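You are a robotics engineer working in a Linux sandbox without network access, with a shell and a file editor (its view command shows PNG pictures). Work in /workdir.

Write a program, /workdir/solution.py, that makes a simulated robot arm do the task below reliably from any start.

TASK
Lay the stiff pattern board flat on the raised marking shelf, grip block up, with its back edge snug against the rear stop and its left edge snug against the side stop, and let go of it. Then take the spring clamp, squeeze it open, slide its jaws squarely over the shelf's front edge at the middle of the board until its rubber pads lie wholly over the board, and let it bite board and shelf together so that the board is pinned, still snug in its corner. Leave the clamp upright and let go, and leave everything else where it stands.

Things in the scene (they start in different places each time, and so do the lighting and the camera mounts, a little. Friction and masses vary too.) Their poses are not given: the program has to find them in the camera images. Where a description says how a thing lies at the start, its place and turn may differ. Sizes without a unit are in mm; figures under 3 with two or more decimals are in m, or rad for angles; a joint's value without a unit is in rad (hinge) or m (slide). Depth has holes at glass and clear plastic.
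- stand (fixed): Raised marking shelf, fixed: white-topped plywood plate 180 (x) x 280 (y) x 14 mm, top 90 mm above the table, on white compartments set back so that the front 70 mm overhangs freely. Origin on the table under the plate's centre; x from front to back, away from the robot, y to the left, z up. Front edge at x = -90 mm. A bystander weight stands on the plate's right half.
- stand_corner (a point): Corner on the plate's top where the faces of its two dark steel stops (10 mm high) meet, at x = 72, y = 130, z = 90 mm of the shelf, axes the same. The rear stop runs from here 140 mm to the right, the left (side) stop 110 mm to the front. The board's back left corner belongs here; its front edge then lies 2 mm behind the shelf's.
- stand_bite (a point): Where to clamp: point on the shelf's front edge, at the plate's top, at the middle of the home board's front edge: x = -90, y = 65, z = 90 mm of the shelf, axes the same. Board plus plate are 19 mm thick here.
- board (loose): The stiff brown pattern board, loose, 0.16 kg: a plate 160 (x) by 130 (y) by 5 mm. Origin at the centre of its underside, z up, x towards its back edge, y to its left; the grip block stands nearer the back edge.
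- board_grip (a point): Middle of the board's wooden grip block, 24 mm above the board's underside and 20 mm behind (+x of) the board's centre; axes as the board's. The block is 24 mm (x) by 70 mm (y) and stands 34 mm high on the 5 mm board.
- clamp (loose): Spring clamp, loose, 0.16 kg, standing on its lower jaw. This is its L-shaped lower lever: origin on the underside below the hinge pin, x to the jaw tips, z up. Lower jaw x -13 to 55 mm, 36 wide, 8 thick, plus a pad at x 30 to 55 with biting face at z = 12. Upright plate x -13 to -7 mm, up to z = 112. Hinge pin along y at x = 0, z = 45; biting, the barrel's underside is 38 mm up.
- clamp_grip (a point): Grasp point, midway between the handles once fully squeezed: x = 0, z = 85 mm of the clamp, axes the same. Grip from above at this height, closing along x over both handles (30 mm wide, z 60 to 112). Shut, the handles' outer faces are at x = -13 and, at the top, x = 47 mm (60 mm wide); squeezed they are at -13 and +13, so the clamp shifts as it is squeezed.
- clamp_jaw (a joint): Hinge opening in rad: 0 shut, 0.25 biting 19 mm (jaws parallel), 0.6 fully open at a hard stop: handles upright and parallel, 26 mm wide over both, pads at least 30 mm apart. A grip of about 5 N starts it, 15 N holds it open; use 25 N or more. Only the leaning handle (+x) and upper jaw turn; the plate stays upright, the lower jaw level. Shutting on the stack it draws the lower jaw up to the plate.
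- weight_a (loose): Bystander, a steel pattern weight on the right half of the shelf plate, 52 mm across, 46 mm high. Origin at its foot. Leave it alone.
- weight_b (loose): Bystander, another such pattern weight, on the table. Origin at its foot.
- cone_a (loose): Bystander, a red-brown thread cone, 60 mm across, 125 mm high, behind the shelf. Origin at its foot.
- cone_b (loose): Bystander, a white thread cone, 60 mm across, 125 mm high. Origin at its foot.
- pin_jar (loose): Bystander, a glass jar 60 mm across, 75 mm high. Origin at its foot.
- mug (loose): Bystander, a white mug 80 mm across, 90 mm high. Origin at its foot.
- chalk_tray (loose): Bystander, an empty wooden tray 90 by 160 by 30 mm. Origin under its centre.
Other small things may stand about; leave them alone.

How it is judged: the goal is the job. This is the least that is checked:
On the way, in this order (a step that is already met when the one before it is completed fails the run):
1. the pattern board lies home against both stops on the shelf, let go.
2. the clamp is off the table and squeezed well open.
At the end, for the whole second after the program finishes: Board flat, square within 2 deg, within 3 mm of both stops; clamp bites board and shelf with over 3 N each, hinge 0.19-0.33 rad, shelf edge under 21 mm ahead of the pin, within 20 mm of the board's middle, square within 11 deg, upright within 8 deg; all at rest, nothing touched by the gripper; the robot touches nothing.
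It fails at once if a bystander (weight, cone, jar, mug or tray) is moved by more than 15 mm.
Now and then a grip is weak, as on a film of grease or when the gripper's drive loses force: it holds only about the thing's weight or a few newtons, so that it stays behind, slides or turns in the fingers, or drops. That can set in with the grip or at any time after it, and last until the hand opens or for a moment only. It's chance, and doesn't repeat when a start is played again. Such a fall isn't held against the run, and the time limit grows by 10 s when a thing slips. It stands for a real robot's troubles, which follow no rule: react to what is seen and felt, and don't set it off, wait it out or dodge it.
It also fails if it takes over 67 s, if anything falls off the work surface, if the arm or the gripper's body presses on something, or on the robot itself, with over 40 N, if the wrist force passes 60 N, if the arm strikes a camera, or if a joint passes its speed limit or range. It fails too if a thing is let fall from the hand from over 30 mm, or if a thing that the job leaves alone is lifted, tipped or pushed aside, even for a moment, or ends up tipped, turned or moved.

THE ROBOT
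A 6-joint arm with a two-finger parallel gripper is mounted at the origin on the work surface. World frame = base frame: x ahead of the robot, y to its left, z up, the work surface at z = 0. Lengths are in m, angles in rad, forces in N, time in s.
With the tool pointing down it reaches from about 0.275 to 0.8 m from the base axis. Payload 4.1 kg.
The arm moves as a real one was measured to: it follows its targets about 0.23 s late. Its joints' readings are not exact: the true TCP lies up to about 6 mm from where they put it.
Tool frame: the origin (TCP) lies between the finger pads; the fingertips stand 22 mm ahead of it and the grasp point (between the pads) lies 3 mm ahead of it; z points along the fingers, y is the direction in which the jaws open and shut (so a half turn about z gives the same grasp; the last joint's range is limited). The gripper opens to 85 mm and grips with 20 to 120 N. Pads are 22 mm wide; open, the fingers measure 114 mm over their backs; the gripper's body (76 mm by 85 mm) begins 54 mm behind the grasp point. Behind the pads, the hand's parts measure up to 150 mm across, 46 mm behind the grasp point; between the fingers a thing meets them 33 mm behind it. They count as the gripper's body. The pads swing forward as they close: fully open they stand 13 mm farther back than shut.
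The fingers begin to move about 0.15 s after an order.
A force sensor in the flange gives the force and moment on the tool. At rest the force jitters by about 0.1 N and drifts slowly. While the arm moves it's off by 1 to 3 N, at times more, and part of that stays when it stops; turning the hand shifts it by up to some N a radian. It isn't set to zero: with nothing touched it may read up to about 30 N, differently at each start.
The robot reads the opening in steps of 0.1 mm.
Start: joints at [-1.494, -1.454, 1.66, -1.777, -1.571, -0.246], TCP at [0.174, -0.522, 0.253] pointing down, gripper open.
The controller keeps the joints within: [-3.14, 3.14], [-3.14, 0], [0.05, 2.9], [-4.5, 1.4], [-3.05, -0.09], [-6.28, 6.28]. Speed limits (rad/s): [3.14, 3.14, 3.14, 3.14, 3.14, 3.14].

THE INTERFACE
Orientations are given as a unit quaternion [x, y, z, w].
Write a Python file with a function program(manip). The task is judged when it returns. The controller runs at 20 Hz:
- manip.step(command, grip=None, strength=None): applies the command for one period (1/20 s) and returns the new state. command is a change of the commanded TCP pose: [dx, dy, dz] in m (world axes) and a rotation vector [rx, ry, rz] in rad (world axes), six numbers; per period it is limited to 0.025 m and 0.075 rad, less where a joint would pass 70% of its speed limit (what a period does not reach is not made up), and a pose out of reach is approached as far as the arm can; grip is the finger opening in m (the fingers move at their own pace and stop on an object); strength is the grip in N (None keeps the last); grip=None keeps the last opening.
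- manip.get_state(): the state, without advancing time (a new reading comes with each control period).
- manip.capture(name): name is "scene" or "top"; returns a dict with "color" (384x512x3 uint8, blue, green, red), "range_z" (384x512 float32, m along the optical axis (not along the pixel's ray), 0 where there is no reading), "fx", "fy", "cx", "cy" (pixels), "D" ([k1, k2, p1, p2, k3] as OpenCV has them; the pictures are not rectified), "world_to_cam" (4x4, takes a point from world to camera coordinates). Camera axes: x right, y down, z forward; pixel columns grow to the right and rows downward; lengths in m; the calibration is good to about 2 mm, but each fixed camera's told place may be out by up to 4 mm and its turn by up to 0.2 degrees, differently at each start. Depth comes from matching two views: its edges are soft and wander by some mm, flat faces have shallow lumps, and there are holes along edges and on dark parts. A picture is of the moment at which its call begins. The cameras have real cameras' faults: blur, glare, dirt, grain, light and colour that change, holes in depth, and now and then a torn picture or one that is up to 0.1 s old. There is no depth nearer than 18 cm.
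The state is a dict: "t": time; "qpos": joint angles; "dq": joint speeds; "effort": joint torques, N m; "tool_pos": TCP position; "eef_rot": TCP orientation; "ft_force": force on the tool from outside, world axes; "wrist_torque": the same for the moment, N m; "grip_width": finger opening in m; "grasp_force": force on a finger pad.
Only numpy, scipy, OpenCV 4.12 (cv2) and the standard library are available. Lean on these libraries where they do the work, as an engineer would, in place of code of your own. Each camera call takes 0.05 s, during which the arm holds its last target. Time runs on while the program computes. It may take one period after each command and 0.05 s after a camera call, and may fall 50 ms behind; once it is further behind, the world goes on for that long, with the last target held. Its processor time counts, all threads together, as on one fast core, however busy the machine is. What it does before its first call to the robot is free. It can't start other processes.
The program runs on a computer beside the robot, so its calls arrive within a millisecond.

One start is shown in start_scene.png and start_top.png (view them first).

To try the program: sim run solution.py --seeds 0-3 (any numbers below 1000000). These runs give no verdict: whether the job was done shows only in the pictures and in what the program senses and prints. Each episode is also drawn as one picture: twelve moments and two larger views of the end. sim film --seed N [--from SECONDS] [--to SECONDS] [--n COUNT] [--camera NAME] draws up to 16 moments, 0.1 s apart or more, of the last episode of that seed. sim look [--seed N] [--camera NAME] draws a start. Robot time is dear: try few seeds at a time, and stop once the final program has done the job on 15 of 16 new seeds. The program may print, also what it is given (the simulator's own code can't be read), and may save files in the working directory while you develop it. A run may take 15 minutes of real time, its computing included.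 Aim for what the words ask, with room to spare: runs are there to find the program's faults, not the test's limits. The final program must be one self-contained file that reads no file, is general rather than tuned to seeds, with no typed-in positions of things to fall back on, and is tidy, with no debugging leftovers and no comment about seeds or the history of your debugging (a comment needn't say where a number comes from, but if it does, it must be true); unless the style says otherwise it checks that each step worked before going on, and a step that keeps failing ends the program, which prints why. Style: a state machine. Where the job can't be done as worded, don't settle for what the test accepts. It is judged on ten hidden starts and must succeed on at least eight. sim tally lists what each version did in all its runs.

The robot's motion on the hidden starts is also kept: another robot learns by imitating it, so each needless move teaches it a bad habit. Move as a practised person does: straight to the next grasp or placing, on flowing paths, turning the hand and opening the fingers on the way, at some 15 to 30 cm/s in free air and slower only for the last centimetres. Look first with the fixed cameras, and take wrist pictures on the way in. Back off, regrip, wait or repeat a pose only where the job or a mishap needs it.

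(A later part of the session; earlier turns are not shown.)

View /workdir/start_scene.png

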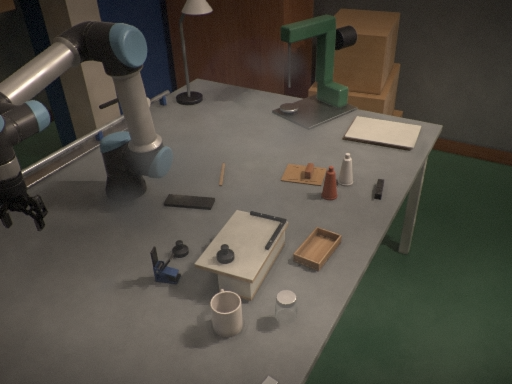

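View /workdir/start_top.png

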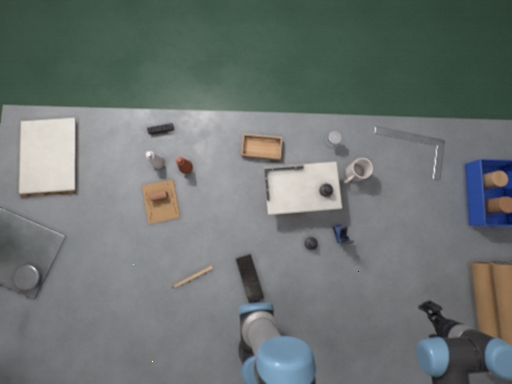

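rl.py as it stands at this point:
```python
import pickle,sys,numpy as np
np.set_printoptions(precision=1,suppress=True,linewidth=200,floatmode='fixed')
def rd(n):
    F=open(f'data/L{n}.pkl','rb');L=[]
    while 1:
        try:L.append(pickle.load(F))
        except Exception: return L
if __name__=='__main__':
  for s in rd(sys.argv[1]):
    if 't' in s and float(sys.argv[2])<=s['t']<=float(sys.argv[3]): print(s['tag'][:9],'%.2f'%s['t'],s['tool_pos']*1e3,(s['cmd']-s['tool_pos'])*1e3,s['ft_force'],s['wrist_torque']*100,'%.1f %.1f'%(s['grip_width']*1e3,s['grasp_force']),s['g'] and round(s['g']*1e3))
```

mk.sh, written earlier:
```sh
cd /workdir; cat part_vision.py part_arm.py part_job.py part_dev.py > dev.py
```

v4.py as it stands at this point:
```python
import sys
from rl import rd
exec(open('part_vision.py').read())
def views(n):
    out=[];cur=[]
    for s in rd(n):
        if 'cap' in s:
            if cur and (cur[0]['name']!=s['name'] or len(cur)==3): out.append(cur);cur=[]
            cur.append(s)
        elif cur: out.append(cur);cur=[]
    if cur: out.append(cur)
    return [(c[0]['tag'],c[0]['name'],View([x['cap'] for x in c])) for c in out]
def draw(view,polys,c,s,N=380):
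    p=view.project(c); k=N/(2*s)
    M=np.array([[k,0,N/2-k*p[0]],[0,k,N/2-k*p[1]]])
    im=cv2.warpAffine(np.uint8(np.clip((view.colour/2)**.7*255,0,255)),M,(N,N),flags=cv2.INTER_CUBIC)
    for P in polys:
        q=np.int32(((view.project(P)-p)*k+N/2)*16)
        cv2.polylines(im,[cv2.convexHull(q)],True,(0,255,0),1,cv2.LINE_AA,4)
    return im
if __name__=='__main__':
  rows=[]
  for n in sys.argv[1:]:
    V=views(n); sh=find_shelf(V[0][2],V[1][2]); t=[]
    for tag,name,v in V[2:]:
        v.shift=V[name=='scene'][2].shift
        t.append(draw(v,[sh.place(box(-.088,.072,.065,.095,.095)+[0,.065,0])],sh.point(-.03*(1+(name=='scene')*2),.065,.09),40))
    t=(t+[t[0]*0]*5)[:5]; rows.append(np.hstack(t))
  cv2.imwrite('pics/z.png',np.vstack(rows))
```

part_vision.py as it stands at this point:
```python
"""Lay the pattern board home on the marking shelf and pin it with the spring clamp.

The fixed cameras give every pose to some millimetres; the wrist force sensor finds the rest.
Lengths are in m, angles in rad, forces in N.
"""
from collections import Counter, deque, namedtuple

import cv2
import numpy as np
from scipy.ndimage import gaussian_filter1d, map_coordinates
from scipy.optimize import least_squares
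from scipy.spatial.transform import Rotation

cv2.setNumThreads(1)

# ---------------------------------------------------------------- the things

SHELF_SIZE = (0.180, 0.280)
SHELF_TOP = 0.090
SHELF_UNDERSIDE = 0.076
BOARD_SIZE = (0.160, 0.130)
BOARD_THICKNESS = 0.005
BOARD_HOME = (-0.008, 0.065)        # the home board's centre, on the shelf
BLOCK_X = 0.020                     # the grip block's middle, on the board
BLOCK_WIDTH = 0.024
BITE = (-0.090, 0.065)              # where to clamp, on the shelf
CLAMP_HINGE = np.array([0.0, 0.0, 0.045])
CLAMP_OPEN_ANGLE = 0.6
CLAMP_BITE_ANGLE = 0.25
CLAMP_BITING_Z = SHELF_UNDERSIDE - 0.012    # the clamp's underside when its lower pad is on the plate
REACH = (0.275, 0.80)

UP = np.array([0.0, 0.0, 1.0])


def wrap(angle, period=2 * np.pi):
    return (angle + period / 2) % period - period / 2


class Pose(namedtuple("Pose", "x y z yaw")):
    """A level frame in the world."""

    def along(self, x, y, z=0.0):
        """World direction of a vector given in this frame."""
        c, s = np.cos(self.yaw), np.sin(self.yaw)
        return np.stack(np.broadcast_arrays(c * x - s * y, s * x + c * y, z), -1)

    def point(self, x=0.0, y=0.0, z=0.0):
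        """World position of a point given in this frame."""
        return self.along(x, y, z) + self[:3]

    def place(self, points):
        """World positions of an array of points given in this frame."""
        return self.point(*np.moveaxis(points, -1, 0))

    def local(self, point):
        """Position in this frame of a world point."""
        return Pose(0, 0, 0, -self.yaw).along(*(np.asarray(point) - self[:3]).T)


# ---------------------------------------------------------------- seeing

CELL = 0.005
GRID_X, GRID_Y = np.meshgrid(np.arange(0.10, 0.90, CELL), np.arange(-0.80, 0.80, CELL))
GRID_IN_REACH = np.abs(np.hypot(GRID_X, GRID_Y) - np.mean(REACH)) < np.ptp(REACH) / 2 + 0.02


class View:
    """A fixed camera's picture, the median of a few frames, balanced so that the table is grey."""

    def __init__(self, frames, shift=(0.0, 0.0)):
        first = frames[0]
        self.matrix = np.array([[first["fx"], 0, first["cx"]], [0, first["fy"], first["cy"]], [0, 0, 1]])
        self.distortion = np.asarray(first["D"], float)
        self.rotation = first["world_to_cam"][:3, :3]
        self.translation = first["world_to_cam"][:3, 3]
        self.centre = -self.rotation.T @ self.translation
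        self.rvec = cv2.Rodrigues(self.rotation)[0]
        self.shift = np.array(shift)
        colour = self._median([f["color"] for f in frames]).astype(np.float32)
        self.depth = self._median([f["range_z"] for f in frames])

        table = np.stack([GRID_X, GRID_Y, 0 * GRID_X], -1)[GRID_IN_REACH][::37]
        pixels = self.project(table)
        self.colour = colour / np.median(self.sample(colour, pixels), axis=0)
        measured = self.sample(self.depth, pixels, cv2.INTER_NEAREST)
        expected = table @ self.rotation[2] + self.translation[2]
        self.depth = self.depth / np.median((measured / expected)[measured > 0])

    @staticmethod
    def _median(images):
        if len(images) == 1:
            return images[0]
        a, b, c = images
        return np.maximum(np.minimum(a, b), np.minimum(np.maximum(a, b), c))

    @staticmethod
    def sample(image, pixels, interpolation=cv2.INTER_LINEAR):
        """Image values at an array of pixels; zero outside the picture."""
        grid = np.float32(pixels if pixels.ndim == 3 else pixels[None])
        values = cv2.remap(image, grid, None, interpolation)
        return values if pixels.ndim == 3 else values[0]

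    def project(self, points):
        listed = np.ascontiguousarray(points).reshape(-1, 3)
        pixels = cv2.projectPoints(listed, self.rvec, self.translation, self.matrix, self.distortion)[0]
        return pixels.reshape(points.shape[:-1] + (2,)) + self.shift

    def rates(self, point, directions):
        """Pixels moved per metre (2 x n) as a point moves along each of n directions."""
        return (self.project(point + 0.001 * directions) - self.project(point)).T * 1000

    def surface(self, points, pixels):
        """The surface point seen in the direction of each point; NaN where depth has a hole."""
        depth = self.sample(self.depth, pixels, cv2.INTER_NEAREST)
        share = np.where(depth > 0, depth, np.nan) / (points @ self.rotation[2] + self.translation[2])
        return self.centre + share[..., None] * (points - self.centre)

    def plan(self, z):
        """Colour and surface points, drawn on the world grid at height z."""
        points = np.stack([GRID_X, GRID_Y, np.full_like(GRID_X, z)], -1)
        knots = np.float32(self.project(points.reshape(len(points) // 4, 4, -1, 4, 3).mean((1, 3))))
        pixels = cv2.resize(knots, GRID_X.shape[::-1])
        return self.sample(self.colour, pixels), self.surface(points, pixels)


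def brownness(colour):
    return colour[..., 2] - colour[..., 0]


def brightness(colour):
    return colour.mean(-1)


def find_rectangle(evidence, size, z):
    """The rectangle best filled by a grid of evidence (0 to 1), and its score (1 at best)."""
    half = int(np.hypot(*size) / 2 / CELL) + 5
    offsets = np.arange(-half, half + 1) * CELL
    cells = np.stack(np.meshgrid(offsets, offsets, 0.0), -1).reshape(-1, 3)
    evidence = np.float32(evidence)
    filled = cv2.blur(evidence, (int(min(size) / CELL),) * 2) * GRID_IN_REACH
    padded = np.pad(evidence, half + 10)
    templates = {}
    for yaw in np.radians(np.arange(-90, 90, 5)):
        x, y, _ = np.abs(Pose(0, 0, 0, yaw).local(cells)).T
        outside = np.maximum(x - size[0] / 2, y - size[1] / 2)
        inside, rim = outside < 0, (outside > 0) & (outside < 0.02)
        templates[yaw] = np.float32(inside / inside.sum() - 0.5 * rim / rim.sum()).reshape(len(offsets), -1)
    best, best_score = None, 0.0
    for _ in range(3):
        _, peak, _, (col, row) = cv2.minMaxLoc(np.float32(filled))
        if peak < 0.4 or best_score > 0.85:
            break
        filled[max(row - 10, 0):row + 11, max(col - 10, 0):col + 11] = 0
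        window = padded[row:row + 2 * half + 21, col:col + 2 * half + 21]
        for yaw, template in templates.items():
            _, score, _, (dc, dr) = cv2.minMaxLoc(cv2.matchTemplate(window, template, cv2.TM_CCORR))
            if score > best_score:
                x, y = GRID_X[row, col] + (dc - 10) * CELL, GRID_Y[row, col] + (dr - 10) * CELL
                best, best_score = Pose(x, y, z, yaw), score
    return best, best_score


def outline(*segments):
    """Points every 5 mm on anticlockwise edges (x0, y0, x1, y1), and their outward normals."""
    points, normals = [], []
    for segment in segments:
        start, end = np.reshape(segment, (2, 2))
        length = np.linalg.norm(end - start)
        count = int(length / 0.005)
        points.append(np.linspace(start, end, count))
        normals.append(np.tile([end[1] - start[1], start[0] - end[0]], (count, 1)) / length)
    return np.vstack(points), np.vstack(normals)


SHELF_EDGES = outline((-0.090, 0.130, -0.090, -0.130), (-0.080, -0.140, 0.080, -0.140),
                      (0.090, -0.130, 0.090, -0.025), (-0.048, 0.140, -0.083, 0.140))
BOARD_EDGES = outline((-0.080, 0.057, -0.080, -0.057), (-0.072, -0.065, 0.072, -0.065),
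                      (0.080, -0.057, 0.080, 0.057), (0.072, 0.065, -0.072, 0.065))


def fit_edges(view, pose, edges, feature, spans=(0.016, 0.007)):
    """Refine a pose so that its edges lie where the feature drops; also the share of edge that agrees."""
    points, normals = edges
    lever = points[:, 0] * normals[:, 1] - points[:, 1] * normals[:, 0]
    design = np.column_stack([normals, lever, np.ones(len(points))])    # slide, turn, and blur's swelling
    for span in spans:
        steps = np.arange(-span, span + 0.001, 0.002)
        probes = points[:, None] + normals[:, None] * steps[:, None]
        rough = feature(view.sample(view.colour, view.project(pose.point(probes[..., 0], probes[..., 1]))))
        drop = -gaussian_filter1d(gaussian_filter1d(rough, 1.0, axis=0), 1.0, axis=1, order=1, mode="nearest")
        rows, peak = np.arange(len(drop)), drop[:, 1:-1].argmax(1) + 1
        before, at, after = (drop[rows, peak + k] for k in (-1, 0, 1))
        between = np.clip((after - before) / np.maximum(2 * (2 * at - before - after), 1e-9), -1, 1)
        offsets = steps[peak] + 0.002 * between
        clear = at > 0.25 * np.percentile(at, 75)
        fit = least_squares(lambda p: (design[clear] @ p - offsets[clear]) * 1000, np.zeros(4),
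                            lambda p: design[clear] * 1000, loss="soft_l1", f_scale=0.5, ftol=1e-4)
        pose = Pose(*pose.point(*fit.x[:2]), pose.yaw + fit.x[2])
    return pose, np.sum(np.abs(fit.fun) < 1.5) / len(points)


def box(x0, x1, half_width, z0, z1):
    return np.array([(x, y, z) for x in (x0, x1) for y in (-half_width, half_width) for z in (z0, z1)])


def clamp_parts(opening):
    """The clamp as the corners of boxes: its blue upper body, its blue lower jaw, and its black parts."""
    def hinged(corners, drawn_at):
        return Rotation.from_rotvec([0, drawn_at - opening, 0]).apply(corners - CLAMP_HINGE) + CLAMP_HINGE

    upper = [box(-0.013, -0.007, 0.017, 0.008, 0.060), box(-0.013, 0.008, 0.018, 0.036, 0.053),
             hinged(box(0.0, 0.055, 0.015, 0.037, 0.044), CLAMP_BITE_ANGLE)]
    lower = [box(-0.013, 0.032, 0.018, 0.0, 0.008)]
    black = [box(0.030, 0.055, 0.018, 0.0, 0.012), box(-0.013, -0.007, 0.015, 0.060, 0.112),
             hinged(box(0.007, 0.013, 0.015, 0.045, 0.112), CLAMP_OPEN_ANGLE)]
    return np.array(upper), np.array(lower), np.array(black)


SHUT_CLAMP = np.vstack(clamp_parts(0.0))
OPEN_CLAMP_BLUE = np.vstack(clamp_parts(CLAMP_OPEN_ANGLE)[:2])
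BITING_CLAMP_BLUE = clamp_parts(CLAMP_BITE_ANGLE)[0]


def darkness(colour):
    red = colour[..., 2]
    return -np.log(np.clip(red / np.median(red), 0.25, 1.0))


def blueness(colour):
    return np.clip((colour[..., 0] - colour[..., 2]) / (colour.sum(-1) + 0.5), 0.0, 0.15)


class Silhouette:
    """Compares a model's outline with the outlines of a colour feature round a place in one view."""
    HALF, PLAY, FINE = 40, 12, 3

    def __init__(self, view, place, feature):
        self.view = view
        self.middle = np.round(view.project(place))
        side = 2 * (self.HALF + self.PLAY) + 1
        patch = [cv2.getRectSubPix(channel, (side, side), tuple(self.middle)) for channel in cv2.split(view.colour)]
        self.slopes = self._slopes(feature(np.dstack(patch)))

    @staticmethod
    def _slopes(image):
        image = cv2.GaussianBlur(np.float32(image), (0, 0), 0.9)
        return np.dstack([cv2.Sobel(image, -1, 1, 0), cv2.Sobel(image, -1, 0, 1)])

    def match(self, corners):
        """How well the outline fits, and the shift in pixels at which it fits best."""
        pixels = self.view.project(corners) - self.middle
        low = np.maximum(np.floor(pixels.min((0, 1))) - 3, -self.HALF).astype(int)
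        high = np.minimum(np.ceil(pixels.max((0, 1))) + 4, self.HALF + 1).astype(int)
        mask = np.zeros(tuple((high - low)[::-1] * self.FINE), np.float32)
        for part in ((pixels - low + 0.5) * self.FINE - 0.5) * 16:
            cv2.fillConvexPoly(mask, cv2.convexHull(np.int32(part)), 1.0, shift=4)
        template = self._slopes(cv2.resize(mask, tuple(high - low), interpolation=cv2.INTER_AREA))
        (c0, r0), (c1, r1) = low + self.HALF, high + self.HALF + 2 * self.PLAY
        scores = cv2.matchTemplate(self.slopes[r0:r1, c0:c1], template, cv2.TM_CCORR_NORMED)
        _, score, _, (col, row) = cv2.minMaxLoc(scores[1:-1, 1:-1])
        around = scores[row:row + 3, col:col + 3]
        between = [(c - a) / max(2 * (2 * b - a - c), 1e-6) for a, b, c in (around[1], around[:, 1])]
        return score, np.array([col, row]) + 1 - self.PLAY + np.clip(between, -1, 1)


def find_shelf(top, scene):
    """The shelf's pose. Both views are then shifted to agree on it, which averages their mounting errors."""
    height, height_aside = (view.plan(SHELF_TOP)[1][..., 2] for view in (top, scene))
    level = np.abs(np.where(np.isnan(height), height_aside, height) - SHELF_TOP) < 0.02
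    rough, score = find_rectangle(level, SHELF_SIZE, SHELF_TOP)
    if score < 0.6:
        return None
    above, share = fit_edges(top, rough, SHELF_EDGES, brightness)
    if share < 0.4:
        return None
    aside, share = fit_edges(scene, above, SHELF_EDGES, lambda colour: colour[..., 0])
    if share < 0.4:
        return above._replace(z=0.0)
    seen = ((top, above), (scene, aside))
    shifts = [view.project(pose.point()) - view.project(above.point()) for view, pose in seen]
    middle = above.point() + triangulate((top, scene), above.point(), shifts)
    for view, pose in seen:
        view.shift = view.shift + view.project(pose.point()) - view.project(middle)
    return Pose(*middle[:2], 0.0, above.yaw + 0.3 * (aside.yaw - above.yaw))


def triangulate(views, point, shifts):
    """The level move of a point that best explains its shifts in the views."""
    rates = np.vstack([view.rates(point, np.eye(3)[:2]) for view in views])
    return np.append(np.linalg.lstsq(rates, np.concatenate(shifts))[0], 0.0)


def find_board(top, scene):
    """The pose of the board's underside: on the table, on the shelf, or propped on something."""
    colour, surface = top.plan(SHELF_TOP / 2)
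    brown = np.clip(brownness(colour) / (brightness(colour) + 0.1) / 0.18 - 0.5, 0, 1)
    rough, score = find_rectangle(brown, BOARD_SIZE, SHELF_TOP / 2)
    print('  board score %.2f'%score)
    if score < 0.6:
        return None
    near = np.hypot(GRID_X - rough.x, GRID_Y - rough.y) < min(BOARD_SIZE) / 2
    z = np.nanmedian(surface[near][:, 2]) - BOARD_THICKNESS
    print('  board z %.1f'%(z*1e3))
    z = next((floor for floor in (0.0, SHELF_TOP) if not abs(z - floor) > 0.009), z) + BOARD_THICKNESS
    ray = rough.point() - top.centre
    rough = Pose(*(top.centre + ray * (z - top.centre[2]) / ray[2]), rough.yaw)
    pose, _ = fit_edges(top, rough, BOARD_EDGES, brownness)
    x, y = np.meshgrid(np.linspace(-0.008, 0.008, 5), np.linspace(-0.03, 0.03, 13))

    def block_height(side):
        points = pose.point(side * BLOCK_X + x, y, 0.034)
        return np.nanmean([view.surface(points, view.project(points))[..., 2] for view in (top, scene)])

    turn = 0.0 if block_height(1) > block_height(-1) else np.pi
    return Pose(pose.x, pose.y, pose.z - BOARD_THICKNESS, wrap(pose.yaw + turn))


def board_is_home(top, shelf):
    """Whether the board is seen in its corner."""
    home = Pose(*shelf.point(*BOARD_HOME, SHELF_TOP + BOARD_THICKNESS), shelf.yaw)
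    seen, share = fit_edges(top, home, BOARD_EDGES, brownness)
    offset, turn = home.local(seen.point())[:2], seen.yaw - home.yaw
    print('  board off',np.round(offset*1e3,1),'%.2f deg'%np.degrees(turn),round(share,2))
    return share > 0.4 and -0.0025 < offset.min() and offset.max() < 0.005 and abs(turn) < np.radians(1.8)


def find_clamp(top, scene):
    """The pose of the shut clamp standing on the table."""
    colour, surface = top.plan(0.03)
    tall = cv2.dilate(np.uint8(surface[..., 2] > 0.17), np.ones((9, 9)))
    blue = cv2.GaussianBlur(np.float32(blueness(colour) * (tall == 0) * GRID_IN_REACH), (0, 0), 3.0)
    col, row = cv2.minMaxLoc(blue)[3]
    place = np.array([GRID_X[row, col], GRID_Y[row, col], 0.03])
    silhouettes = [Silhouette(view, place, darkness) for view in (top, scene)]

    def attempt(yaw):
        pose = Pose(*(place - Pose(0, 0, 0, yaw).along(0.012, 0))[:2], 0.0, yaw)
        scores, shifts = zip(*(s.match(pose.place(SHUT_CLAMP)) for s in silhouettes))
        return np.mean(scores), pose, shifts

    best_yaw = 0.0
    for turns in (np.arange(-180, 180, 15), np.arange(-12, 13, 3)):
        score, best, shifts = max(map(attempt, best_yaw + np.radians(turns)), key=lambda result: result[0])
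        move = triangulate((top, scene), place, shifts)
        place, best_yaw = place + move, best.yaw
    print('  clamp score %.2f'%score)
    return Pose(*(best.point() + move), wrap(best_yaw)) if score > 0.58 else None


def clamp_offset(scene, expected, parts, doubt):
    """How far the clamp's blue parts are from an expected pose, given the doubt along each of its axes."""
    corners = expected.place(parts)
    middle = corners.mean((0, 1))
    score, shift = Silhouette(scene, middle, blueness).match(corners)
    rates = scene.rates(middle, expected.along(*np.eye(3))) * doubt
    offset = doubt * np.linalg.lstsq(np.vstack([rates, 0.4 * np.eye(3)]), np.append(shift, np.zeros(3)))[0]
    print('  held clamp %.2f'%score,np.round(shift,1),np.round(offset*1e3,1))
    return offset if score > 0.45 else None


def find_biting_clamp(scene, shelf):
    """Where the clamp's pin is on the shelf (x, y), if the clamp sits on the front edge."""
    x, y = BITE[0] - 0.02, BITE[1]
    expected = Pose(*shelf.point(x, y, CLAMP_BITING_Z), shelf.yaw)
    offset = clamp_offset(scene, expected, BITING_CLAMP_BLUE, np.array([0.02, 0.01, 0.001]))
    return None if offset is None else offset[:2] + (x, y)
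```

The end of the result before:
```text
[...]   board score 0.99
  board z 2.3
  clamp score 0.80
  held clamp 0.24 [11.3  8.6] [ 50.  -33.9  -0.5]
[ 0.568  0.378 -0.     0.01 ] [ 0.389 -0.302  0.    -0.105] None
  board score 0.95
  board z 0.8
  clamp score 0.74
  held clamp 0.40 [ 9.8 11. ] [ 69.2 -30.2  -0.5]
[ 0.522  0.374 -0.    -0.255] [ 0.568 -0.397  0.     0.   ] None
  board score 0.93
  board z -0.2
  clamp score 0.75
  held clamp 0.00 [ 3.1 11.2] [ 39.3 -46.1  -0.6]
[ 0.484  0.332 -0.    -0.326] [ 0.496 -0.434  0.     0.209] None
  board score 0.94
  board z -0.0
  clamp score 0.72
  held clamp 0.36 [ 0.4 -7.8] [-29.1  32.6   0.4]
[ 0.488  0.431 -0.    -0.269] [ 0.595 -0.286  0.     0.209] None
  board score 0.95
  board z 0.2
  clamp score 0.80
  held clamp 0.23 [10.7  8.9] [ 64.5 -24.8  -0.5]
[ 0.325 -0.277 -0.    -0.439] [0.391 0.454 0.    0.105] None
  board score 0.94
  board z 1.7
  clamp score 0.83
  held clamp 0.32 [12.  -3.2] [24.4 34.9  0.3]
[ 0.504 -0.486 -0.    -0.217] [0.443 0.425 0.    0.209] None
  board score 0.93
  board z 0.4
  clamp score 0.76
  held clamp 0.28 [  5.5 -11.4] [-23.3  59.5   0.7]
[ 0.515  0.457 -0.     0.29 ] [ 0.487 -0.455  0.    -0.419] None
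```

```bash
cd /workdir; python3 - <<'E'
s=open('part_vision.py').read()
s=s.replace("self.slopes = self._slopes(feature(np.dstack(patch)))","self.slopes = self._slopes(feature(np.dstack(patch)), floor=0.06)")
s=s.replace('''    def _slopes(image):
''','''    def _slopes(image, floor=0.0):
        """The gradient, and a constant third channel that keeps faint patterns from scoring well."""
''').replace("cv2.Sobel(image, -1, 0, 1)])","cv2.Sobel(image, -1, 0, 1), np.full_like(image, floor)])")
open('part_vision.py','w').write(s)
E
cat > f_shallow.py <<'E'
_s=Job.slide_clamp
def slide_clamp(self):
    global EDGE_HOME
    Job.slide_clamp=_s; EDGE_HOME=.034
    try: return _s(self)
    finally: EDGE_HOME=.008
Job.slide_clamp=slide_clamp
E
cat > f_back.py <<'E'
_s=Job.aim_clamp
def aim_clamp(self):
    Job.aim_clamp=_s
    raise Mishap('injected',self.put_clamp_back)
Job.aim_clamp=aim_clamp
E
cat > f_stop.py <<'E'
_s=Job.lay_board
def lay_board(self):
    global STOP_MARGIN
    Job.lay_board=_s; STOP_MARGIN=-.007
    try: return _s(self)
    finally: STOP_MARGIN=.011
Job.lay_board=lay_board
E
cat > f_shift.py <<'E'
_h=board_is_home; _n=[0]
def board_is_home(t,s):
    _n[0]+=1
    return _h(t,s) and _n[0] not in (2,3,4)
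E
cat > go.sh <<'E'
cd /workdir; sh mk.sh; [ -n "$2" ] && cat f_$2.py >> dev.py; sim run dev.py --seeds $1 > out.txt; awk '/^seed [0-9]+:/{s=$2;sub(":","",s)} /log \/workdir/{system("mv "$2" data/L"s".pkl");next} {print}' out.txt
E
sh go.sh 9 shallow; sh go.sh 10 back; sh go.sh 11 stop; sh go.sh 12 shift
```

```text
seed 9: ran (37.42 s, 0.42 s of it while the program computed)
  peaks (forces smoothed over 0.04 s; joint_speed as a share of its limit): {'wrist_N': 23.61, 'joint_speed': 0.27}
  printed:
      clamp score 0.83
      board score 0.92
      board z 0.7
      touchdown -0.3
      seat 0 -0.3
      seat 1 1.4
      board off [ 1.2 -0.5] 0.15 deg 0.86
      held clamp 0.69 [ 0.6 -0.8] [0.8 1.9 2.1]
      gap 3.7 hang 110.0
      held clamp 0.55 [-2.9 -1. ] [-12.   2.   0.]
      pin [-32.   2.]
    18.8 s, inspect: the clamp is not seen biting in its place
      board off [2.1 0.5] 0.07 deg 0.77
      held clamp 0.55 [-2.9 -1.1] [-12.1   2.1   0. ]
      retake hang 0.1079167830895244
      gap 4.0 hang 107.9
      held clamp 0.53 [-1.9 -0.7] [-7.9  1.4  0. ]
      pin [-27.9   1.4]
    27.1 s, inspect: the clamp is not seen biting in its place
      board off [2.1 0.4] 0.01 deg 0.78
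      held clamp 0.53 [-1.9 -0.7] [-8.   1.5  0. ]
      retake hang 0.10304789600793193
      gap False hang 103.0
      held clamp 0.58 [3.1 0.4] [11.1  1.4 -0. ]
      pin [-8.9  1.4]
      board off [2.1 0.7] 0.21 deg 0.79
    Done: the board is home and the clamp pins it.
seed 9 drawn, picture: /workdir/pics/film_25_9.png
1 run
seed 10: ran (36.03 s, 0.72 s of it while the program computed)
  peaks (forces smoothed over 0.04 s; joint_speed as a share of its limit): {'wrist_N': 25.54, 'joint_speed': 0.29}
  printed:
      clamp score 0.76
      board score 0.99
      board z 1.9
      touchdown 0.0
      seat 1 -1.3
      seat 0 0.1
      board off [1.  0.1] 0.02 deg 0.93
    16.3 s, aim_clamp: injected
      board off [1. 0.] 0.04 deg 0.92
      clamp score 0.73
      held clamp 0.70 [0.1 0.1] [ 0.1  0.2 -0.4]
      gap 3.7 hang 110.0
      held clamp 0.60 [2.5 0.9] [10.6  0.9 -0. ]
      pin [-9.4  0.9]
      board off [ 1.2 -0. ] 0.29 deg 0.87
    Done: the board is home and the clamp pins it.
seed 10 drawn, picture: /workdir/pics/film_26_10.png
1 run
seed 11: ran (3.08 s, 0.88 s of it while the program computed)
  peaks (forces smoothed over 0.04 s; joint_speed as a share of its limit): {'wrist_N': 0.03, 'joint_speed': 0.0}
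  printed:
      clamp score 0.86
      board score 0.00
    0.0 s, survey: no board is seen lying within reach
      clamp score 0.86
      board score 0.00
    0.0 s, survey: no board is seen lying within reach
      clamp score 0.44
    0.0 s, survey: no clamp is seen standing within reach
    Giving up: survey has failed 3 times.
1 run
seed 12: ran (59.14 s, 0.84 s of it while the program computed)
  peaks (forces smoothed over 0.04 s; joint_speed as a share of its limit): {'wrist_N': 28.81, 'joint_speed': 0.28}
  printed:
      clamp score 0.79
      board score 0.95
      board z 0.4
      touchdown 0.0
      seat 1 -1.8
      seat 0 0.4
      board off [0.  0.4] 0.03 deg 0.99
      held clamp 0.73 [-0.8  0.4] [-0.7 -2.5 -0.8]
      gap 4.5 hang 110.0
      held clamp 0.67 [1.6 1.2] [ 8.6 -2.1 -0. ]
      pin [-11.4  -2.1]
      board off [0.7 0.4] -0.09 deg 0.85
    22.6 s, inspect: the board is not seen in its corner
      board off [0.2 0.4] 0.02 deg 0.95
      held clamp 0.66 [1.6 1.2] [ 8.6 -2.2 -0. ]
      retake hang 0.10701330133858755
      board off [-0.3  0.4] 0.06 deg 0.99
      held clamp 0.01 [-11.2  -1.9] [-37.7 -13.8  -0.1]
      clamp score 0.78
      board score 0.88
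      board z 89.8
      touchdown 0.1
      seat 0 0.3
      seat 1 1.0
      board off [-0.1  0.5] 0.08 deg 0.95
      held clamp 0.72 [-0.9  0.5] [-0.8 -2.7 -0.9]
      gap 4.4 hang 110.0
      held clamp 0.67 [1.4 1.1] [ 7.7 -2.1 -0. ]
      pin [-12.3  -2.1]
      board off [0.7 0.4] -0.07 deg 0.79
    Done: the board is home and the clamp pins it.
seed 12 drawn, picture: /workdir/pics/film_28_12.png
1 run
```

```bash
cd /workdir; python3 - <<'E'
from rl import *
import cv2
C=[s for s in rd(11) if 'cap' in s]
print(len(C))
ims=[C[i]['cap']['color'] for i in (0,1,3,12,13,15)]
cv2.imwrite('pics/z.png',np.vstack([np.hstack(ims[:3]),np.hstack(ims[3:])]))
from v4 import *
V=views(11); t=V[0][2]
print(find_shelf(t,V[1][2]))
col,_=t.plan(.045); b=brownness(col)/(brightness(col)+.1)
cv2.imwrite('pics/z2.png',cv2.resize(np.hstack([np.uint8(np.clip(col*128,0,255)),cv2.cvtColor(np.uint8(np.clip(b*400+60,0,255)),8)]),None,fx=3,fy=3))
E
python3 rl.py 9 22.0 26.0 | awk 'NR%2'
```

View /workdir/pics/z.png

View /workdir/pics/z2.png

```text
18
Pose(x=np.float64(0.6058769729418362), y=np.float64(-0.01817243854919482), z=0.0, yaw=np.float64(-0.20877738321836692))
retake_cl 22.02 [408.3  75.7 160.3] [0.0 0.0 0.2] [-4.9 -3.9 -6.3] [-7.5  3.6  3.9] 65.3 0.0 53
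retake_cl 22.12 [408.3  75.7 160.4] [-1.5 -0.2  0.1] [-5.0 -3.2 -6.0] [-7.1  2.3  2.2] 57.3 0.0 45
retake_cl 22.22 [407.7  75.5 160.4] [-4.8 -0.5  0.6] [-10.6  -4.1  -1.6] [-26.7 153.2   1.4] 49.4 2.8 37
retake_cl 22.32 [406.1  75.4 160.8] [-7.2 -0.8  1.0] [-3.9 -3.6 -5.7] [ -2.8 -28.5   3.4] 41.5 10.3 29
retake_cl 22.42 [403.0  75.0 161.2] [-5.6 -0.7  0.7] [-4.6 -3.8 -8.0] [-9.9 13.8  3.4] 33.5 11.0 21
retake_cl 22.52 [400.2  74.7 161.5] [-2.8 -0.4 -0.3] [-2.1 -3.5 -7.7] [-12.3 -45.5   2.7] 25.6 16.1 13
retake_cl 22.62 [398.7  74.5 161.4] [-1.3 -0.2 -0.2] [-4.4 -4.0 -7.9] [-5.7  7.3  2.3] 24.4 47.4 0.0
retake_cl 22.72 [397.9  74.4 161.2] [-0.5 -0.1 -0.1] [-4.2 -4.1 -8.5] [-6.9  5.5  2.0] 24.4 47.4 0.0
retake_cl 22.82 [397.6  74.4 161.1] [-0.1 -0.0  0.0] [-4.3 -3.9 -7.8] [-6.3  6.5  2.0] 24.4 47.4 0.0
retake_cl 22.92 [397.4  74.4 161.1] [ 0.0 -0.0  0.9] [-4.6 -3.5 -7.8] [-5.2  6.1  2.7] 24.4 47.4 0.0
retake_cl 23.02 [397.3  74.4 161.3] [ 0.1 -0.0  1.4] [-4.4 -3.9 -8.2] [-7.3  4.0  4.6] 24.4 47.4 0.0
retake_cl 23.12 [397.3  74.3 161.9] [ 0.1 -0.0  1.7] [-4.9 -3.9 -8.2] [-6.4  5.0  2.0] 24.4 47.4 0.0
retake_cl 23.22 [397.3  74.3 162.6] [ 0.1 -0.0  1.8] [-4.5 -3.7 -8.3] [-6.9  5.1  3.2] 24.4 47.4 0.0
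retake_cl 23.32 [397.3  74.3 163.3] [ 0.1 -0.0  1.9] [-4.7 -3.5 -8.3] [-7.5  5.8  3.8] 24.4 47.4 0.0
retake_cl 23.42 [397.3  74.4 164.1] [ 0.1 -0.0  1.9] [-4.6 -3.5 -8.5] [-6.9  5.0  2.9] 24.4 47.4 0.0
retake_cl 23.52 [397.3  74.3 164.9] [0.1 0.0 1.9] [-4.4 -3.7 -8.4] [-7.5  4.9  3.3] 24.4 47.4 0.0
retake_cl 23.62 [397.3  74.3 165.7] [0.1 0.0 1.9] [-4.3 -3.6 -8.7] [-8.6  4.6  4.4] 24.4 47.4 0.0
retake_cl 23.72 [397.3  74.3 166.5] [ 0.1 -0.0  1.9] [-4.5 -3.9 -8.5] [-8.7  6.5  4.0] 24.4 47.4 0.0
retake_cl 23.82 [397.3  74.3 167.3] [ 0.1 -0.0  1.9] [-5.1 -3.6 -8.5] [-7.4  5.1  3.6] 24.4 47.4 0.0
retake_cl 23.92 [397.3  74.3 168.1] [ 0.1 -0.0  1.9] [-5.0 -3.6 -8.4] [-8.7  4.3  2.6] 24.4 47.4 0.0
retake_cl 24.02 [397.3  74.3 168.9] [0.1 0.0 1.9] [-4.6 -3.7 -8.2] [-6.6  4.1  2.8] 24.4 47.4 0.0
retake_cl 24.12 [397.3  74.3 169.7] [ 0.1 -0.0  1.9] [-4.8 -4.0 -8.7] [-7.2  5.8  2.6] 24.4 47.4 0.0
retake_cl 24.22 [397.3  74.3 170.5] [ 0.1 -0.0  1.9] [-4.5 -3.7 -8.7] [-8.1  5.2  4.0] 24.4 47.4 0.0
retake_cl 24.32 [397.3  74.3 171.3] [0.1 0.0 1.9] [-4.6 -3.7 -8.3] [-7.3  4.8  1.9] 24.4 47.4 0.0
retake_cl 24.42 [397.3  74.4 171.9] [ 0.1 -0.0  2.1] [  1.8  -3.6 -21.3] [  -8.0 -170.7    1.6] 24.4 44.8 0.0
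retake_cl 24.52 [397.3  74.4 172.0] [ 0.1 -0.1 -1.9] [  5.8  -3.7 -27.1] [ -12.7 -284.8    2.0] 24.4 46.2 0.0
retake_cl 24.62 [397.3  74.3 171.6] [ 0.1  0.0 -3.7] [-4.9 -4.0 -8.4] [-7.4  4.8  4.1] 24.4 50.1 0.0
retake_cl 24.72 [397.4  74.4 170.1] [ 1.9  0.1 -2.2] [-4.6 -3.3 -8.1] [-6.1  5.9  3.1] 24.4 50.1 0.0
bite 24.82 [397.9  74.4 168.9] [ 1.4  0.0 -0.2] [-4.9 -3.4 -8.0] [-7.4  5.0  5.9] 24.4 50.1 0.0
bite 24.92 [398.5  74.4 168.6] [0.8 0.0 0.9] [-5.1 -3.5 -8.1] [-5.9  4.9  4.1] 24.4 50.1 0.0
bite 25.02 [398.9  74.4 168.8] [0.4 0.0 1.5] [-5.2 -3.7 -7.8] [-7.5  4.6  3.5] 24.4 50.1 0.0
bite 25.12 [399.1  74.4 169.4] [0.2 0.0 1.7] [-5.4 -3.6 -8.2] [-7.8  2.1  3.7] 24.4 50.1 0.0
bite 25.22 [399.2  74.4 170.1] [0.2 0.0 1.8] [-4.6 -3.3 -8.4] [-6.2  5.2  3.6] 24.4 50.1 0.0
bite 25.32 [399.2  74.4 170.8] [ 0.1 -0.0  1.9] [-4.9 -3.6 -8.0] [-7.5  4.2  5.1] 24.4 50.1 0.0
bite 25.42 [399.2  74.4 171.6] [ 0.1 -0.0  1.9] [-5.0 -3.8 -8.1] [-7.3  3.3  4.8] 24.4 50.1 0.0
bite 25.52 [399.2  74.5 172.0] [ 0.2 -0.1 -1.1] [  5.6  -3.9 -27.9] [ -11.1 -276.7    2.7] 24.4 46.0 0.0
bite 25.62 [399.2  74.4 171.9] [ 2.6  0.3 -1.4] [ -3.9  -4.2 -11.7] [-14.2 -22.1   1.9] 24.4 49.4 32
bite 25.72 [400.0  74.6 171.2] [ 4.3  0.5 -1.3] [ -1.6  -3.9 -14.7] [  1.9 -64.1   1.3] 28.9 5.4 39
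bite 25.82 [401.7  74.8 170.4] [ 5.1  0.6 -1.0] [ -4.7  -4.0 -10.9] [-9.8 -6.1  1.4] 35.6 5.6 46
bite 25.92 [403.8  75.0 169.8] [ 5.4  0.6 -0.9] [ -4.8  -3.7 -10.7] [-10.7   0.8   4.5] 42.1 4.9 52
```

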